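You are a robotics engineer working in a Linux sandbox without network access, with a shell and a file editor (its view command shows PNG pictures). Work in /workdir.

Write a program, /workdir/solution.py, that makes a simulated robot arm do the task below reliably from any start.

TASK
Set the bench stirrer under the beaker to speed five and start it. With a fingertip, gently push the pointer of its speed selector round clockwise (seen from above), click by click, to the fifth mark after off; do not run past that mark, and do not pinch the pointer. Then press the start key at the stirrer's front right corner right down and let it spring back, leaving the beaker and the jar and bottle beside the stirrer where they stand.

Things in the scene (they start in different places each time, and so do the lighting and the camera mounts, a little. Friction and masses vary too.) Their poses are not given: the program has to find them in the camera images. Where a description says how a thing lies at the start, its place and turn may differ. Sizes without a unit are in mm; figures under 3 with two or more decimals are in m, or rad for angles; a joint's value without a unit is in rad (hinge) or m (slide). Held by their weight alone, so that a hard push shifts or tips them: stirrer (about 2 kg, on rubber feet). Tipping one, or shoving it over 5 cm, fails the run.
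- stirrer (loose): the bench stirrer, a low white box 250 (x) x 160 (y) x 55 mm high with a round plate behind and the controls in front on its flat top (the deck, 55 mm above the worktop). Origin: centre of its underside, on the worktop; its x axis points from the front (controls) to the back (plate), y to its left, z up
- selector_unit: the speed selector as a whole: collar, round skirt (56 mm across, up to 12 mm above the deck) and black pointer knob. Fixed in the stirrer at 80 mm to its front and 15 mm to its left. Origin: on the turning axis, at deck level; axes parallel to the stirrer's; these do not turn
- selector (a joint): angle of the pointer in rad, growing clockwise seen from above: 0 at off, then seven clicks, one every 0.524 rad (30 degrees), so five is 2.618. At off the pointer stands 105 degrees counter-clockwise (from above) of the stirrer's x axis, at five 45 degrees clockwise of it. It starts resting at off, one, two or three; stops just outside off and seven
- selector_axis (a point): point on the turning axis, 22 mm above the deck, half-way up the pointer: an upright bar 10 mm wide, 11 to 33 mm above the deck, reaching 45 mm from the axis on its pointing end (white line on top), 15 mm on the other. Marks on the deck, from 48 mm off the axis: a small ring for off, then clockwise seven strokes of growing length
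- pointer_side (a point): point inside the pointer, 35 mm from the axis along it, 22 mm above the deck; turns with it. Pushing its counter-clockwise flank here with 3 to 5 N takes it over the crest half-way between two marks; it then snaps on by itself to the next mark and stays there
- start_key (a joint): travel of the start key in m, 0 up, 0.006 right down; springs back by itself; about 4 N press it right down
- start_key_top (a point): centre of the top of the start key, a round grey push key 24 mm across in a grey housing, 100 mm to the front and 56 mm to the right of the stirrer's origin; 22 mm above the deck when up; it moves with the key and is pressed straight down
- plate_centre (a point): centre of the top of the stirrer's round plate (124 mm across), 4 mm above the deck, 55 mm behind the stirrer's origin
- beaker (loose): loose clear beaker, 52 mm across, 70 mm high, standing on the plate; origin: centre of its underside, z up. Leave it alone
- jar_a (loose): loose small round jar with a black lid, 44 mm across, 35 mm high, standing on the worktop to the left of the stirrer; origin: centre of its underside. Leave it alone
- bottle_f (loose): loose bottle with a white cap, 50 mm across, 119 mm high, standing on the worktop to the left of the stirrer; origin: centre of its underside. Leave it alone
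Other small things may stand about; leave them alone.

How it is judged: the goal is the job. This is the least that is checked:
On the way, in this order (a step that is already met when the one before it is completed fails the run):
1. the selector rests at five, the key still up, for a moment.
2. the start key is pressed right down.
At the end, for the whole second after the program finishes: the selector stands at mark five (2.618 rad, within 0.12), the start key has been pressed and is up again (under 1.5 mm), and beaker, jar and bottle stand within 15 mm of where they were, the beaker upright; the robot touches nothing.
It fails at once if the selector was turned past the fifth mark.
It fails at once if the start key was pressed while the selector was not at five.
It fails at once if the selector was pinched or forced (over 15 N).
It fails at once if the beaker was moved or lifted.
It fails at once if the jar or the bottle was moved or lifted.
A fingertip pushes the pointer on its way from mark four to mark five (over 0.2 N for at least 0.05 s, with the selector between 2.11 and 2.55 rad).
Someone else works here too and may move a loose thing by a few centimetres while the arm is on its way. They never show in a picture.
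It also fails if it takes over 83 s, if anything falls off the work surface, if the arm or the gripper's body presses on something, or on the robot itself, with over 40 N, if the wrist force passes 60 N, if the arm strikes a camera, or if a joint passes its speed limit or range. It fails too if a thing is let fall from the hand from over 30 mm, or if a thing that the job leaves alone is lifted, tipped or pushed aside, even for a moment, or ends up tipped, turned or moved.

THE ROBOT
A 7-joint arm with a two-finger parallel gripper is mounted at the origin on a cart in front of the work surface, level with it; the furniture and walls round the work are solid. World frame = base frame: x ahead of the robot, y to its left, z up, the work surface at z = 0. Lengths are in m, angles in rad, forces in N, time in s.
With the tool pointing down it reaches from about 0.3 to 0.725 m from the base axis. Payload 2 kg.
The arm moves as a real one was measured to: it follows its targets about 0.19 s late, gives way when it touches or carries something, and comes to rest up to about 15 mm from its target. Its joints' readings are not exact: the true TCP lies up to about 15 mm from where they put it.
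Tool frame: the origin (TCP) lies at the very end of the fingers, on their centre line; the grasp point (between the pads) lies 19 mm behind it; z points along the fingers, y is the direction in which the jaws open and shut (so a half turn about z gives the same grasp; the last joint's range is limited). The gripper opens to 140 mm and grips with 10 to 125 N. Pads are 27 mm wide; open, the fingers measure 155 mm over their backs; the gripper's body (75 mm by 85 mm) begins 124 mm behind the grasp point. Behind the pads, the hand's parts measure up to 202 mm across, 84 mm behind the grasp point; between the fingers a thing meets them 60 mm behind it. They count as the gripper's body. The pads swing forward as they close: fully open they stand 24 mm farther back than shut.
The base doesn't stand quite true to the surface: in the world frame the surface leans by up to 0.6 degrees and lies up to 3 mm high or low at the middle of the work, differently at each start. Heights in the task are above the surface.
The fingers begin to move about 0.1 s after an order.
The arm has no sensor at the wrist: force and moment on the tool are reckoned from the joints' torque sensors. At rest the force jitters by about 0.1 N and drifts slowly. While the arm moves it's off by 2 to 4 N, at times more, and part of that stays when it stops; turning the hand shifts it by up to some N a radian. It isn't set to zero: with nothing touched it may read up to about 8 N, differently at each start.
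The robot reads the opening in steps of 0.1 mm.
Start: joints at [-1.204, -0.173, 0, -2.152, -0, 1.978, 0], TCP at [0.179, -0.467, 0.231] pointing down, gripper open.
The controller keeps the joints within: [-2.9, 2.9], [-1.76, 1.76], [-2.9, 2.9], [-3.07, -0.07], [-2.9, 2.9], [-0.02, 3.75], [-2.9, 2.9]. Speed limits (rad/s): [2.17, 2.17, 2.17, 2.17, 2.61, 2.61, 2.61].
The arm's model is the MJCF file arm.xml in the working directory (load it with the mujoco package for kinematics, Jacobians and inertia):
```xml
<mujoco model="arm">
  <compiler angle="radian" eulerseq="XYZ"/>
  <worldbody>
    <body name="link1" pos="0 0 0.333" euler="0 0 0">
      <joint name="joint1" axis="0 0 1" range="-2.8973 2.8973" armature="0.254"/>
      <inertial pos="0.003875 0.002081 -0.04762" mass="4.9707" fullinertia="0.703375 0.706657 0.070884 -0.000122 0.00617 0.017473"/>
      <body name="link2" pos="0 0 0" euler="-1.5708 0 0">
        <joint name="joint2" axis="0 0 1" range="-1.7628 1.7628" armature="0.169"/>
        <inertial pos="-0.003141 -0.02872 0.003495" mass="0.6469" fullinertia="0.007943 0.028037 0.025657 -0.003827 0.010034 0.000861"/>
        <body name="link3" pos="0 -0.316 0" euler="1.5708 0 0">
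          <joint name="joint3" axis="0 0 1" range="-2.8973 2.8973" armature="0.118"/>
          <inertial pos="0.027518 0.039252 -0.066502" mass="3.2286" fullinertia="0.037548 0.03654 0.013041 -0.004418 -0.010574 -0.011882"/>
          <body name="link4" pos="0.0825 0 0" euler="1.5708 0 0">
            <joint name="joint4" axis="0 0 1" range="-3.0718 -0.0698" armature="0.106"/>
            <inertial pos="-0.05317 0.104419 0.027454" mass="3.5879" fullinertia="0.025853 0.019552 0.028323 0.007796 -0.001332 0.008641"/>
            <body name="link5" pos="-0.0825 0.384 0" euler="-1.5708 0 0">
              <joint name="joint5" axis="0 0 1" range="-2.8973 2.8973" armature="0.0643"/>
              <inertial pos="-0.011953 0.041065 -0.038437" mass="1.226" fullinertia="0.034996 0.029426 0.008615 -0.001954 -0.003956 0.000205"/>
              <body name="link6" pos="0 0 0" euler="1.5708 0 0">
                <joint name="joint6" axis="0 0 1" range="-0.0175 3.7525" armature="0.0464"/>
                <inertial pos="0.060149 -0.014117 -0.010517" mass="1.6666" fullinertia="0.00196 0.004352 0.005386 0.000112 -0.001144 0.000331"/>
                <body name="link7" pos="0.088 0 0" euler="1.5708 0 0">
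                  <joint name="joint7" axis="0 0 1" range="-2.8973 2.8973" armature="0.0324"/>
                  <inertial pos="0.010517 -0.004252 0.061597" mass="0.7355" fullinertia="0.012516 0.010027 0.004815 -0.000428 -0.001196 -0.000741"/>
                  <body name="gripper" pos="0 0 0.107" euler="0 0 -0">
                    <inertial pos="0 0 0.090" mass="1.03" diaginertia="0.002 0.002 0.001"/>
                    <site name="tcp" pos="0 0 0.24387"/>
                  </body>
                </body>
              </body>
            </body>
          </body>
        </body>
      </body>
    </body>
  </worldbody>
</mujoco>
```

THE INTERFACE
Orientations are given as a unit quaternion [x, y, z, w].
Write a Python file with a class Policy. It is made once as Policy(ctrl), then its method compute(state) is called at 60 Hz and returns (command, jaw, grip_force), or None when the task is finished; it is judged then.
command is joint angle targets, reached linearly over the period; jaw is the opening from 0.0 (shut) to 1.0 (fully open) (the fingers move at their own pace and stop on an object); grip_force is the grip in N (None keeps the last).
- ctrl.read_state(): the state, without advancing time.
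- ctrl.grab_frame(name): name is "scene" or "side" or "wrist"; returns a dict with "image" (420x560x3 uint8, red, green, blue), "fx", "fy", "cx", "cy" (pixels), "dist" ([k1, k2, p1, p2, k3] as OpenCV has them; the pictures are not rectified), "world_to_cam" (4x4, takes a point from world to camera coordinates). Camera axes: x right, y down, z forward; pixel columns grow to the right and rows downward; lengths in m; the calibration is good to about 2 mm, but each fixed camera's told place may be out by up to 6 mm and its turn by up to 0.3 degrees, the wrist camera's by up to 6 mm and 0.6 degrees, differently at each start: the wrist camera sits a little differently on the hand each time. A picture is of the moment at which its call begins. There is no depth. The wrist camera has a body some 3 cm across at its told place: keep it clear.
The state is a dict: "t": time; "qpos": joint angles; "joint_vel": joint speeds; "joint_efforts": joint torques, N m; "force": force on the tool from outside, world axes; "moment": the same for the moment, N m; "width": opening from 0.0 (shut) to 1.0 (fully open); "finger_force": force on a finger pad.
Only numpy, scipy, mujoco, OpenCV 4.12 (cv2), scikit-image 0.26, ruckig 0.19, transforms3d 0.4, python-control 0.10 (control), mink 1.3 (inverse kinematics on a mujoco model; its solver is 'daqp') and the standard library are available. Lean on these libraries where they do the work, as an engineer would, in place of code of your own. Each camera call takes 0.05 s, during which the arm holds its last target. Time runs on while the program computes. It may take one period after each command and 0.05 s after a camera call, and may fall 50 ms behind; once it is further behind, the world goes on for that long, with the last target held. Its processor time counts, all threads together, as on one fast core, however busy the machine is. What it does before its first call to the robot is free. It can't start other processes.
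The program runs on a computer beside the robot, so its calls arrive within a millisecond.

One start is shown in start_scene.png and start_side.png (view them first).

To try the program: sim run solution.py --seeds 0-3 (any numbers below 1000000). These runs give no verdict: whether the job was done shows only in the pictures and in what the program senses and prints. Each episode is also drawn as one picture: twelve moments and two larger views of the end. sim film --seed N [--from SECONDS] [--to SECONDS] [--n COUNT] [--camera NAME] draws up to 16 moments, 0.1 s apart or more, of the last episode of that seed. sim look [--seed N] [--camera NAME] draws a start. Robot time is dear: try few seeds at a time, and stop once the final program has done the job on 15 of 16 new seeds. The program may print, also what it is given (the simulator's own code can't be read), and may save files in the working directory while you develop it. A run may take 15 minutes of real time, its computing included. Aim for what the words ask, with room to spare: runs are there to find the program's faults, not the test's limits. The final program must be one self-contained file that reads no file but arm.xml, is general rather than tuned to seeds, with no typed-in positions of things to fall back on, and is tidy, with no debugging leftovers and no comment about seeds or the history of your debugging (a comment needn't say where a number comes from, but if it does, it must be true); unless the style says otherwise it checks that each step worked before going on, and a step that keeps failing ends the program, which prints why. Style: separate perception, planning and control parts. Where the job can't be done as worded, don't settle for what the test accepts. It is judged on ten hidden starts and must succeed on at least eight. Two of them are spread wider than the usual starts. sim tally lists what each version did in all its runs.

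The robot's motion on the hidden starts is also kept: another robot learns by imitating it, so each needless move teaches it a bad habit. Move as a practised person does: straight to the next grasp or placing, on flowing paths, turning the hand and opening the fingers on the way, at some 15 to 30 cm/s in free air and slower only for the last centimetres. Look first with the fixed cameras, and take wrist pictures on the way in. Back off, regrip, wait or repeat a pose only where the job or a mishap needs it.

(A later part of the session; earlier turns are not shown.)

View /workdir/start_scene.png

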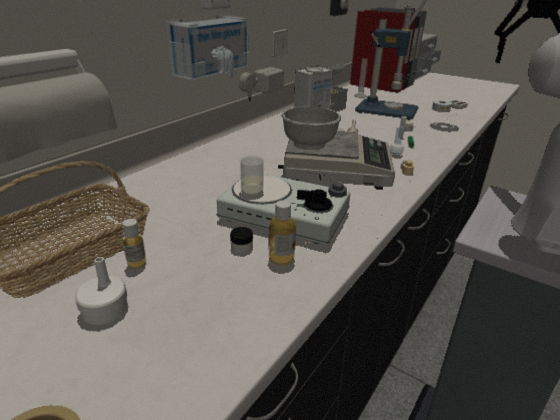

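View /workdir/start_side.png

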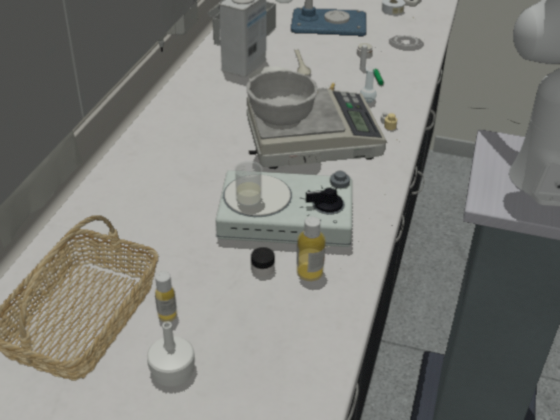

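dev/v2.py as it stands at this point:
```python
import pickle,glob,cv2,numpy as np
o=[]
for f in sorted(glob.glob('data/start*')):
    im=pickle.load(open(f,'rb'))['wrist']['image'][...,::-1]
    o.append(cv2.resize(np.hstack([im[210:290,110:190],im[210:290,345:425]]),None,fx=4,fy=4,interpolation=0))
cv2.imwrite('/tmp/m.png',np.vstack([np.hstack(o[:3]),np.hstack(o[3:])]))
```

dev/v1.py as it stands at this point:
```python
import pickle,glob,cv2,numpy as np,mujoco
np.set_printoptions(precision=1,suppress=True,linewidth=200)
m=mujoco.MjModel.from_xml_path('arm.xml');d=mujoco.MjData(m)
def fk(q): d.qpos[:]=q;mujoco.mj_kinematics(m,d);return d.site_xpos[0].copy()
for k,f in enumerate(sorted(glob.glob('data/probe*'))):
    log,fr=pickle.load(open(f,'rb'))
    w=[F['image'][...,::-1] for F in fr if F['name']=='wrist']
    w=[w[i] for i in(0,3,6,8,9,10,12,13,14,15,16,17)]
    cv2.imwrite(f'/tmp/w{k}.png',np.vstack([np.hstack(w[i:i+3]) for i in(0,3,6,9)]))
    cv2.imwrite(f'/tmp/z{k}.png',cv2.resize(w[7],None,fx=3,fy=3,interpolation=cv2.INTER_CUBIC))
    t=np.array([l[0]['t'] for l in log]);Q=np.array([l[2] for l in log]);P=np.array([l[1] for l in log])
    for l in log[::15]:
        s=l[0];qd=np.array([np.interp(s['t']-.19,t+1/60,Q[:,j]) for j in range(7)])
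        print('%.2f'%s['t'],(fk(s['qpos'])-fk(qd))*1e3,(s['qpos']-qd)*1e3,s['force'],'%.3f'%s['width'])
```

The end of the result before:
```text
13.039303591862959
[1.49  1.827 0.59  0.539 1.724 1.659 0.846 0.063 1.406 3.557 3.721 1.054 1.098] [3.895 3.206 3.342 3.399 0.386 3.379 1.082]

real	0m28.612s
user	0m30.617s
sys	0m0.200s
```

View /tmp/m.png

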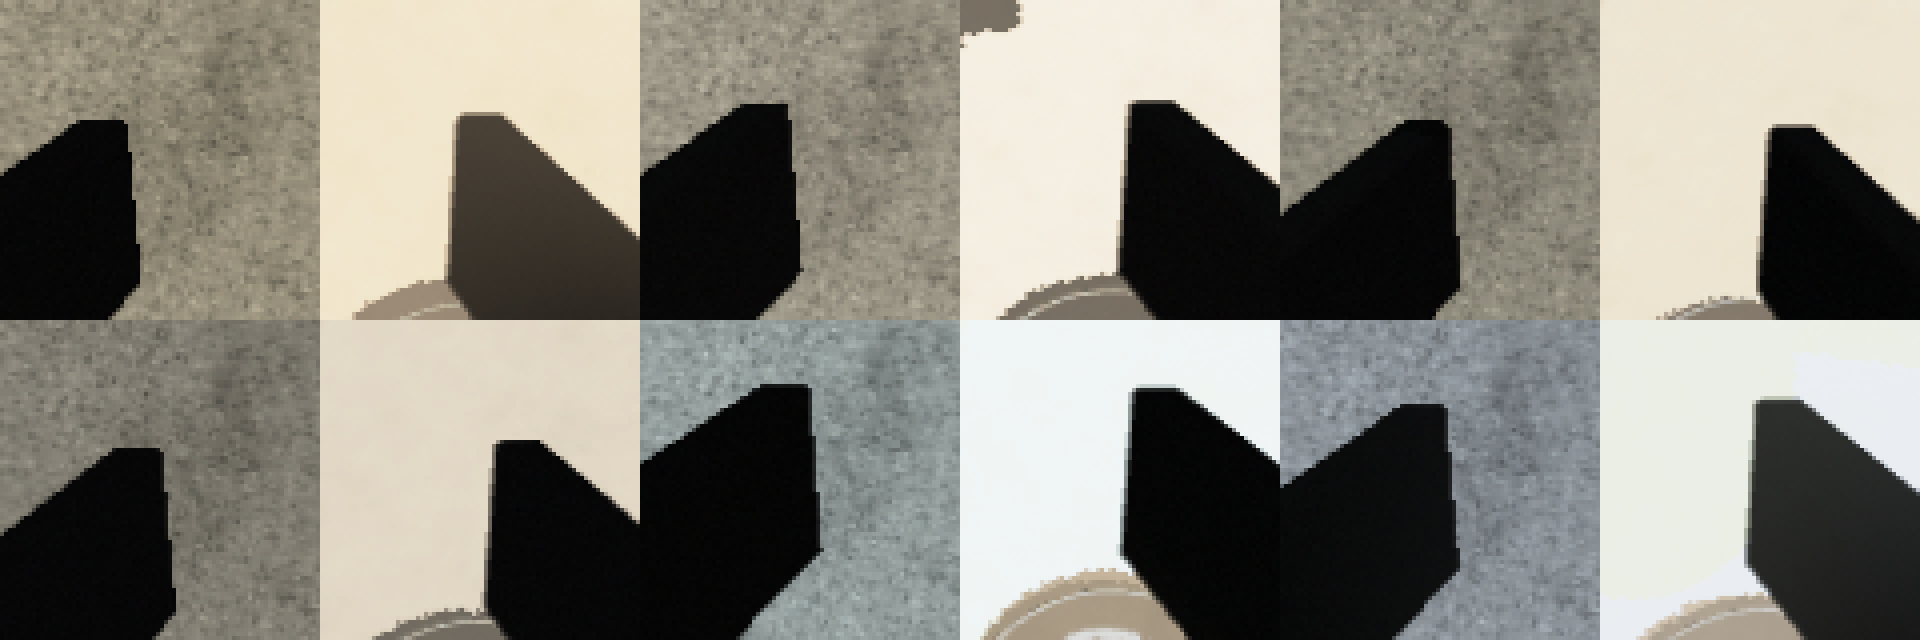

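```bash
cd /workdir; cat > dev/p1.py <<'E'
"""Sets a bench stirrer to speed five with a fingertip and presses its start key.

Perception finds the stirrer and reads its pointer, planning lays routes relative
to it, control follows them, and Policy puts the steps in order and checks each.

The "dial frame" has its origin on the selector's axis at deck level and its axes
parallel to the stirrer's. A hand pose is (x, y, z, yaw), the tool pointing down.
Pointer positions are counted in clicks, clockwise from off.
"""
from collections import deque
from dataclasses import dataclass
from pathlib import Path

import cv2
import mink
import mujoco
import numpy as np
from ruckig import InputParameter, Ruckig, Trajectory
from scipy.interpolate import BSpline
from scipy.ndimage import map_coordinates
from scipy.optimize import least_squares
from scipy.spatial.transform import Rotation

cv2.setNumThreads(1)

# The stirrer, in the dial frame.
DECK_HEIGHT = 0.055
SKIRT_RADIUS, SKIRT_TOP, SKIRT_FOOT = 0.028, 0.012, 0.004
POINTER_REACH, POINTER_TAIL, POINTER_HALF_WIDTH = 0.045, 0.015, 0.005
POINTER_FOOT, POINTER_TOP = 0.011, 0.033
PLATE, PLATE_RADIUS = np.array([0.135, -0.015, 0.004]), 0.062
KEY, KEY_TRAVEL = np.array([-0.020, -0.071, 0.022]), 0.006
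HOUSING_RADIUS, HOUSING_TOP = 0.020, 0.014
MARK_RADIUS = 0.048
OFF_HEADING, CLICK = np.radians(105), np.radians(30)
GOAL = 5

# The gripper, in the tool frame.
PAD_HALF_WIDTH, PAD_THICKNESS = 0.0135, 0.0075
OPEN_HALF_GAP, OPEN_SETBACK = 0.070, 0.024


class Failure(Exception):
    """A step could not be done; the message says why."""


def heading(clicks):
    """Direction of the pointer in the dial frame."""
    return OFF_HEADING - CLICK * clicks


def polar(angle, radius, z=0.0, side=0.0):
    """Points `radius` out along `angle`, `side` to the left of that line, at height z."""
    c, s = np.cos(angle), np.sin(angle)
    return np.stack(np.broadcast_arrays(radius * c - side * s, radius * s + side * c, z), -1)


def rigid(rotation, translation):
    matrix = np.eye(4)
    matrix[:3, :3], matrix[:3, 3] = rotation, translation
    return matrix


def upright(pose):
    """4x4 matrix of a level frame (x, y, z, yaw)."""
    return rigid(Rotation.from_euler("z", pose[3]).as_matrix(), pose[:3])


def transform(matrix, points):
    return points @ matrix[:3, :3].T + matrix[:3, 3]


def wrap(angle):
    return (angle + np.pi) % (2 * np.pi) - np.pi


# ---------------------------------------------------------------- perception

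class View:
    """A rectified picture as log brightness, in which contrast does not depend on the light."""

    def __init__(self, frame):
        self.K = np.array([[frame["fx"], 0, frame["cx"]], [0, frame["fy"], frame["cy"]], [0, 0, 1]])
        grey = cv2.cvtColor(frame["image"], cv2.COLOR_RGB2GRAY)
        self.grey = cv2.undistort(grey, self.K, np.asarray(frame["dist"], float)).astype(np.float32)
        self.log = np.log(self.grey + 20)
        self.clear = np.zeros(grey.shape, np.float32)
        self.clear[4:-4, 4:-4] = 1
        self.world_to_cam = np.array(frame["world_to_cam"], float)

    def project(self, points, frame=np.eye(4)):
        rays = transform(self.world_to_cam @ frame, points) @ self.K.T
        return rays[..., :2] / rays[..., 2:]

    def position(self, frame=np.eye(4)):
        return np.linalg.inv(self.world_to_cam @ frame)[:3, 3]

    @staticmethod
    def sample(image, pixels):
        return map_coordinates(image, [pixels[..., 1], pixels[..., 0]], order=1)

    def from_above(self, corner, cell, shape, z):
        """Log brightness and visibility on a grid at height z; rows run along x, columns along y."""
        grid = np.array([[0, cell, corner[0]], [cell, 0, corner[1]], [0, 0, z], [0, 0, 1]])
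        homography = self.K @ self.world_to_cam[:3] @ grid
        flags = cv2.INTER_LINEAR | cv2.WARP_INVERSE_MAP
        return [cv2.warpPerspective(image, homography, shape[::-1], flags=flags)
                for image in (self.log, self.clear)]


class WristMount:
    """Where the wrist camera really sits on the hand, found from the open fingertips."""

    def __init__(self, view, tool):
        corners = np.array([[-PAD_HALF_WIDTH, side * OPEN_HALF_GAP, -OPEN_SETBACK] for side in (1, -1)])
        expected = view.project(corners, tool)
        seen = np.array([self._corner(view, pixel, inward) for pixel, inward in zip(expected, (1, -1))])
        in_camera = transform(view.world_to_cam @ tool, corners)

        def misfit(shift):
            rays = (in_camera + shift) @ view.K.T
            return (rays[:, :2] / rays[:, 2:] - seen).ravel()

        fit = least_squares(misfit, np.zeros(3), x_scale=1e-3)
        if np.linalg.norm(fit.x) > 0.016 or np.abs(fit.fun).max() > 3:
            raise Failure("the fingertips are not where the wrist camera should see them")
        self.correction = rigid(np.eye(3), fit.x)
        tip = view.K @ transform(self.correction @ view.world_to_cam @ tool, np.array([-PAD_HALF_WIDTH, 0, 0]))
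        rows, columns = np.indices(view.grey.shape)
        below = rows - tip[1] / tip[2]
        self.unhidden = (below < -4) | (np.abs(columns - tip[0] / tip[2]) > 22 + 1.45 * below)

    @staticmethod
    def _corner(view, pixel, inward, reach=28, zoom=4):
        """The upper inner corner of the dark finger near `pixel`."""
        left, top = np.round(pixel).astype(int) - reach
        patch = cv2.resize(view.grey[top:top + 2 * reach, left:left + 2 * reach], None, fx=zoom, fy=zoom)
        _, dark = cv2.threshold(patch.astype(np.uint8), 0, 1, cv2.THRESH_BINARY_INV | cv2.THRESH_OTSU)
        _, labels, stats, _ = cv2.connectedComponentsWithStats(dark)
        rows, columns = np.nonzero(labels == 1 + np.argmax(stats[1:, cv2.CC_STAT_AREA]))
        near_tip = rows < rows.min() + 4 * zoom
        corner = np.array([inward * np.max(inward * columns[near_tip]) + inward / 2, rows.min() - 0.5])
        return (corner + 0.5) / zoom - 0.5 + (left, top)

    def view(self, frame):
        """A wrist picture with its pose corrected and the shut gripper masked out."""
        view = View(frame)
        view.world_to_cam = self.correction @ view.world_to_cam
        view.clear *= self.unhidden
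        return view


def search_stirrer(views, low, high, deck=DECK_HEIGHT, cell=0.0025):
    """Rough dial pose and its score (0 to 1): a black skirt with the plate's rim and the key beside it."""
    low, high = np.asarray(low), np.asarray(high)
    shape = tuple(int(n) for n in np.ceil((high - low) / cell))

    def ring_mean(image, clear, inner, outer):
        n = int(outer / cell) + 1
        distance = np.hypot(*np.mgrid[-n:n + 1, -n:n + 1]) * cell
        kernel = ((distance >= inner) & (distance <= outer)).astype(np.float32)
        kernel /= kernel.sum()
        share = cv2.filter2D(clear, -1, kernel, borderType=cv2.BORDER_CONSTANT)
        total = cv2.filter2D(image * clear, -1, kernel, borderType=cv2.BORDER_CONSTANT)
        return total / np.maximum(share, 1e-3), share > 0.3

    def dark_spot(image, clear, radius):
        inside, seen = ring_mean(image, clear, 0, radius - 0.002)
        outside, _ = ring_mean(image, clear, radius + 0.005, radius + 0.014)
        return (outside - inside) * seen

    skirt = key = rim = 0
    for view in views:
        image, clear = view.from_above(low, cell, shape, deck + SKIRT_TOP)
        skirt += np.clip(dark_spot(image, clear, SKIRT_RADIUS) / 1.5, 0, 1) / len(views)
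        key += np.clip(dark_spot(image, clear, HOUSING_RADIUS) / 0.5, 0, 1) / len(views)
        image, clear = view.from_above(low, cell, shape, deck + PLATE[2])
        lines = cv2.morphologyEx(image, cv2.MORPH_BLACKHAT, np.ones((5, 5), np.uint8))
        lines = np.clip(lines / 0.2, 0, 1)
        on_rim, seen = ring_mean(lines, clear, PLATE_RADIUS - 0.001, PLATE_RADIUS + 0.004)
        within, _ = ring_mean(lines, clear, PLATE_RADIUS - 0.014, PLATE_RADIUS - 0.005)
        rim += np.clip((on_rim - within) * seen / 0.7, 0, 1) / len(views)

    count = min(600, skirt.size - 1)
    cells = np.column_stack(np.unravel_index(np.argpartition(-skirt.ravel(), count)[:count], shape))
    yaws = np.radians(np.arange(-90, 90, 1.5))

    def around(image, point):
        index = np.round(cells[:, None] + polar(yaws, point[0], side=point[1])[:, :2] / cell).astype(int)
        return image[index[..., 0].clip(0, shape[0] - 1), index[..., 1].clip(0, shape[1] - 1)]

    score = (skirt[tuple(cells.T)][:, None] + around(rim, PLATE) + around(key, KEY)) / 3
    i, j = np.unravel_index(score.argmax(), score.shape)
    return np.r_[low + cells[i] * cell, deck, yaws[j]], score[i, j]


def guess_clicks(views, dial):
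    """The mark at which the knob's outline best matches the far views."""
    frame, zoom, reach, play = upright(dial), 3, 36, 4
    round_ = np.linspace(0, 2 * np.pi, 24)[:, None]
    skirt = polar(round_, SKIRT_RADIUS, np.array([SKIRT_FOOT, SKIRT_TOP])).reshape(-1, 3)
    along, across, z = np.meshgrid([-POINTER_TAIL, POINTER_REACH], [-POINTER_HALF_WIDTH, POINTER_HALF_WIDTH],
                                   [POINTER_FOOT, POINTER_TOP])
    match = np.zeros(GOAL + 1)
    for view in views:
        centre = view.project(np.array([0, 0, SKIRT_TOP]), frame)
        patch = cv2.getRectSubPix(view.log, (2 * (reach + play) + 1,) * 2, tuple(centre))
        patch = cv2.resize(np.minimum(patch, np.median(patch) - 0.7), None, fx=zoom, fy=zoom)
        for clicks in range(GOAL + 1):
            outline = np.ones(((2 * reach + 1) * zoom,) * 2, np.float32)
            for solid in (skirt, polar(heading(clicks), along, z, across).reshape(-1, 3)):
                pixels = (view.project(solid, frame) - centre + reach + 0.5) * zoom
                cv2.fillConvexPoly(outline, cv2.convexHull(pixels.astype(np.int32)), 0)
            match[clicks] += cv2.matchTemplate(patch, outline, cv2.TM_CCOEFF_NORMED).max()
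    return int(match.argmax())


def stirrer_features(eye):
    """Outline points seen from `eye`, their directions from dark to light, and the part each is on."""
    def rim(centre, radius, foot, top, count):
        outward = polar(np.arange(count) * 2 * np.pi / count, 1.0)
        points = np.r_[centre[:2], 0] + radius * outward
        points[:, 2] = np.where(((eye - points) * outward).sum(1) > 0, foot, top)
        return points, outward

    plate, outward = rim(PLATE, PLATE_RADIUS, PLATE[2], PLATE[2], 72)
    angles = heading(np.repeat(np.arange(2, 7), 4))
    parts = {
        "skirt": rim(np.zeros(2), SKIRT_RADIUS, SKIRT_FOOT, SKIRT_TOP, 48),
        "plate": (plate, -outward),
        "key": rim(KEY, HOUSING_RADIUS, 0, HOUSING_TOP, 32),
        "marks": (polar(angles, MARK_RADIUS + np.tile([0.001, 0.002, 0.003, 0.004], 5)), polar(angles, 0, 0, 1.0)),
    }
    names = np.concatenate([[name] * len(points) for name, (points, _) in parts.items()])
    return *(np.concatenate(column) for column in zip(*parts.values())), names


def fit_stirrer(view, dial):
    """Fits the stirrer's outlines in a wrist picture, starting at `dial`; a 4x4 pose, or None."""
    start = upright(dial)
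    spread = np.array([0.02, 0.02, 0.01, 0.012, 0.012, 0.2])
    smooth = cv2.GaussianBlur(view.log, (0, 0), 0.7)

    def pose(change):
        return start @ rigid(cv2.Rodrigues(change[3:])[0], change[:3])

    change = np.zeros(6)
    for reach in (10, 6, 3, 2):
        frame = pose(change)
        points, directions, part = stirrer_features(view.position(frame))
        pixels = view.project(points, frame)
        tangent = view.project(points + 1e-3 * np.cross([0, 0, 1], directions), frame) - pixels
        normal = tangent[:, ::-1] * [-1, 1] / np.linalg.norm(tangent, axis=1, keepdims=True)
        steps = np.arange(-reach - 2, reach + 2.1, 0.25)
        profile = view.sample(smooth, pixels[:, None] + steps[:, None] * normal[:, None])
        edge = profile[:, 12:-4] - profile[:, 4:-12]
        line = np.minimum(profile[:, 16:], profile[:, :-16]) - profile[:, 8:-8]
        steps = steps[8:-8]
        response = np.where((part == "marks")[:, None], line, edge)
        best = (response * (1 - 0.3 * (steps / reach) ** 2)).argmax(1)
        visible = view.sample(view.clear, pixels) > 0.99
        found = visible & (response.max(1) > 0.12) & (np.abs(steps[best]) < reach)
        if found.sum() < 25:
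            return None
        targets = pixels + steps[best, None] * normal

        def offsets(change):
            return ((view.project(points, pose(change)) - targets) * normal).sum(1)

        change = least_squares(lambda c: np.r_[offsets(c)[found], c / spread], change, loss="cauchy",
                               f_scale=reach / 3, x_scale=spread, ftol=1e-3, max_nfev=8).x

    good = found & (np.abs(offsets(change)) < 1.2)
    hits = {name: good[part == name].sum() for name in set(part)}
    if good.sum() < 0.6 * visible.sum() or hits["skirt"] < 16 or hits["key"] + hits["plate"] + hits["marks"] < 25:
        return None
    fit_stirrer.dbg=(change,offsets(change),part,good,visible,targets,points,directions)
    return pose(change)


def read_pointer(view, frame):
    """Pointer position in clicks from the white line on its top, or None if that is not seen."""
    clicks = np.arange(-0.5, 7.5, 0.02)
    radii = np.linspace(0.022, 0.040, 10)
    middle, left, right = (
        view.sample(view.log, view.project(polar(heading(clicks)[:, None], radii, POINTER_TOP, side), frame))
        for side in (0, 0.003, -0.003))
    contrast = np.percentile(middle - np.maximum(left, right), 30, axis=1)
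    if contrast.max() < 0.2:
        return None
    peak = (contrast > 0.6 * contrast.max()) & (np.abs(clicks - clicks[contrast.argmax()]) < 0.3)
    return float(np.average(clicks[peak], weights=contrast[peak]))

E
cat > dev/t1.py <<'E'
import sys;sys.path.insert(0,'dev')
from p1 import *
import pickle,glob,time
np.set_printoptions(precision=2,suppress=True,linewidth=200)
m=mujoco.MjModel.from_xml_path('arm.xml');d=mujoco.MjData(m)
def fk(q): d.qpos[:]=q;mujoco.mj_kinematics(m,d);return rigid(d.site_xmat[0].reshape(3,3),d.site_xpos[0])
for f in sorted(glob.glob('data/start*')):
    D=pickle.load(open(f,'rb'));t=time.process_time()
    V=[View(D[n]) for n in('scene','side')]
    p,s=search_stirrer(V,(.15,-.75),(.95,.75));t1=time.process_time();c=guess_clicks(V,p);t2=time.process_time()
    W=WristMount(View(D['wrist']),fk(D['st']['qpos']))
    print(p*[1e3,1e3,1e3,57.3],s,c,W.correction[:3,3]*1e3,t1-t,t2-t1,time.process_time()-t2)
ims=[]
for f in sorted(glob.glob('data/probe*')):
    log,fr=pickle.load(open(f,'rb'))
    V=[View(F) for F in fr[:2]];p,s=search_stirrer(V,(.15,-.75),(.95,.75));W=WristMount(View(fr[2]),fk(fr[2]['st']['qpos']));print(p*[1e3,1e3,1e3,57.3])
    for F in fr[11:]:
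        t=time.process_time();v=W.view(F);q,s=search_stirrer([v],p[:2]-.25,p[:2]+.25);t1=time.process_time();T=fit_stirrer(v,q);t2=time.process_time()
        print('%.1f'%F['st']['t'],q*[1e3,1e3,1e3,57.3],'%.2f %.3f %.3f'%(s,t1-t,t2-t1),end=' ')
        if T is None: print();continue
        ch,off,part,good,vis,tg,pts,dirs=fit_stirrer.dbg
        print(T[:3,3]*1e3,Rotation.from_matrix(T[:3,:3]).as_euler('xyz',degrees=True),read_pointer(v,T),{str(n):(int(good[part==n].sum()),int(vis[part==n].sum()),round(float(np.median(off[(part==n)&vis])),2)) for n in sorted(set(part))})
        im=cv2.cvtColor(cv2.resize(v.grey*(.6+.4*v.clear),None,fx=3,fy=3,interpolation=cv2.INTER_CUBIC).clip(0,255).astype('u1'),8)
        for u,g in zip(v.project(pts,T),good): cv2.circle(im,tuple(((u+.5)*3).astype(int)),2,(0,255,0) if g else (0,0,255),-1)
        ims.append(im[:900,:1400])
cv2.imwrite('/tmp/m.png',np.vstack([ims[-5],ims[-1]]))
E
python dev/t1.py
```

View /tmp/m.png

```text
[432.5 305.   55.   18. ] 0.72286624 1 [-3.57  3.17 -0.18] 1.154317305 0.16985781000000033 0.010401495999999621
[337.5 437.5  55.    6. ] 0.86935264 1 [ 0.5   0.85 -2.77] 1.123967457 0.12448860399999973 0.015765422999999945
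[455.  362.5  55.   -7.5] 0.6578083 2 [2.05 4.24 2.25] 1.1258014589999998 0.12536560300000055 0.008702239999999861
[410.  405.   55.   -7.5] 0.6990798 2 [ 1.91  4.13 -1.05] 1.1178933149999999 0.12547743300000036 0.008641554999999634
[420. 410.  55.  15.] 0.9117667 1 [ 2.22 -4.29  1.36] 1.1214579100000002 0.1241923930000004 0.010484849000000018
[457.5 370.   55.   -6. ] 0.7371524 3 [ 0.57 -1.76  4.28] 1.149400076 0.13097167899999995 0.00901314000000042
[410.  405.   55.   -7.5]
3.8 [462.5  290.    55.   -81.01] 0.41 0.127 0.036 
4.2 [560.  155.   55.   16.5] 0.46 0.124 0.002 
4.7 [427.5 395.   55.   -6. ] 0.87 0.124 0.029 [427.57 398.59  62.01] [ 0.58 -2.91 -8.21] 1.9998614403755006 {'key': (30, 32, 0.28), 'marks': (18, 20, -0.17), 'plate': (71, 72, -0.1), 'skirt': (42, 48, 0.65)}
5.9 [427.5 397.5  55.   -7.5] 0.85 0.126 0.041 [426.59 398.68  60.3 ] [ 0.12 -3.34 -8.07] 2.0215861607217023 {'key': (29, 32, 0.32), 'marks': (20, 20, 0.19), 'plate': (70, 72, -0.22), 'skirt': (45, 48, 0.6)}
7.9 [425.  397.5  55.   -7.5] 0.85 0.128 0.034 [425.31 398.87  61.26] [ 0.39 -2.97 -8.1 ] 2.0099496107757604 {'key': (24, 32, 0.29), 'marks': (20, 20, 0.35), 'plate': (61, 61, -0.18), 'skirt': (33, 48, 0.7)}
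9.7 [425.  397.5  55.   -7.5] 0.85 0.141 0.036 [425.5  398.63  60.27] [ 0.06 -3.36 -8.07] 2.020665924596889 {'key': (27, 32, 0.28), 'marks': (16, 20, 0.03), 'plate': (64, 64, -0.21), 'skirt': (40, 48, 0.74)}
10.2 [430.  402.5  55.  -10.5] 0.89 0.138 0.032 [425.53 398.33  58.9 ] [-0.37 -3.66 -7.96] 2.0500193228553383 {'key': (30, 32, 0.27), 'marks': (16, 16, -0.32), 'plate': (56, 57, -0.19), 'skirt': (45, 48, 0.59)}
10.7 [430.  400.   55.  -10.5] 1.00 0.128 0.031 [425.85 397.56  55.43] [-4.35 -3.23 -7.96] 2.136586097983171 {'key': (30, 32, 0.23), 'marks': (12, 12, -0.64), 'plate': (25, 29, -0.04), 'skirt': (44, 48, 0.18)}
13.0 [427.5 392.5  55.  -18. ] 0.67 0.126 0.037 [426.5  396.06  52.56] [-7.17 -4.36 -7.92] 2.250359312218726 {'key': (28, 32, 0.48), 'marks': (8, 8, -0.0), 'plate': (0, 0, nan), 'skirt': (45, 48, -0.07)}
[432.5 305.   55.   18. ]
3.8 [402.5  57.5  55.   12. ] 0.44 0.126 0.030 
4.2 [452.5 295.   55.   21. ] 0.93 0.127 0.025 [449.11 294.15  63.72] [-0.52 -1.24 20.92] None {'key': (32, 32, 0.19), 'marks': (12, 12, 0.03), 'plate': (51, 51, -0.17), 'skirt': (23, 25, 0.15)}
4.7 [450. 295.  55.  21.] 0.85 0.125 0.026 [447.93 295.48  60.16] [-0.02 -2.15 20.93] 1.018267961438805 {'key': (32, 32, 0.11), 'marks': (20, 20, -0.13), 'plate': (72, 72, -0.23), 'skirt': (40, 48, 0.49)}
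5.9 [447.5 295.   55.   21. ] 0.84 0.125 0.025 [447.42 295.73  60.39] [-0.13 -2.05 20.95] 1.0089946761964974 {'key': (32, 32, 0.26), 'marks': (20, 20, 0.02), 'plate': (72, 72, -0.22), 'skirt': (36, 48, 0.51)}
7.9 [447.5 295.   55.   21. ] 0.87 0.125 0.035 [446.14 295.8   57.59] [-1.65 -3.13 21.34] 1.0874818312193932 {'key': (32, 32, 0.11), 'marks': (20, 20, -0.13), 'plate': (41, 56, -0.44), 'skirt': (44, 48, 0.54)}
9.7 [447.5 295.   55.   21. ] 0.84 0.125 0.026 [446.14 296.17  60.15] [-0.15 -2.09 21.05] 1.0196657308289838 {'key': (30, 32, 0.25), 'marks': (20, 20, -0.02), 'plate': (61, 61, -0.26), 'skirt': (29, 48, 0.62)}
10.2 [447.5 295.   55.   21. ] 0.95 0.126 0.028 [446.81 295.46  53.57] [-5.28 -2.63 21.35] 1.1609638182439248 {'key': (31, 32, 0.34), 'marks': (12, 12, -0.35), 'plate': (22, 30, -0.23), 'skirt': (45, 48, 0.13)}
10.7 [447.5 295.   55.   13.5] 0.62 0.125 0.038 [448.17 294.85  51.68] [-7.52 -5.37 21.3 ] 1.229484796655276 {'key': (31, 32, 0.26), 'marks': (11, 12, -0.12), 'plate': (0, 0, nan), 'skirt': (42, 45, -0.01)}
13.0 [447.5 295.   55.   21. ] 0.94 0.128 0.028 [447.38 296.27  62.19] [ 0.82 -0.5  20.7 ] 0.9194548771344884 {'key': (22, 32, 0.57), 'marks': (8, 8, -0.06), 'plate': (24, 24, 0.06), 'skirt': (30, 40, -0.3)}
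numpy/_core/fromnumeric.py:3860: RuntimeWarning: Mean of empty slice.
  return _methods._mean(a, axis=axis, dtype=dtype,
numpy/_core/_methods.py:144: RuntimeWarning: invalid value encountered in scalar divide
  ret = ret.dtype.type(ret / rcount)
```

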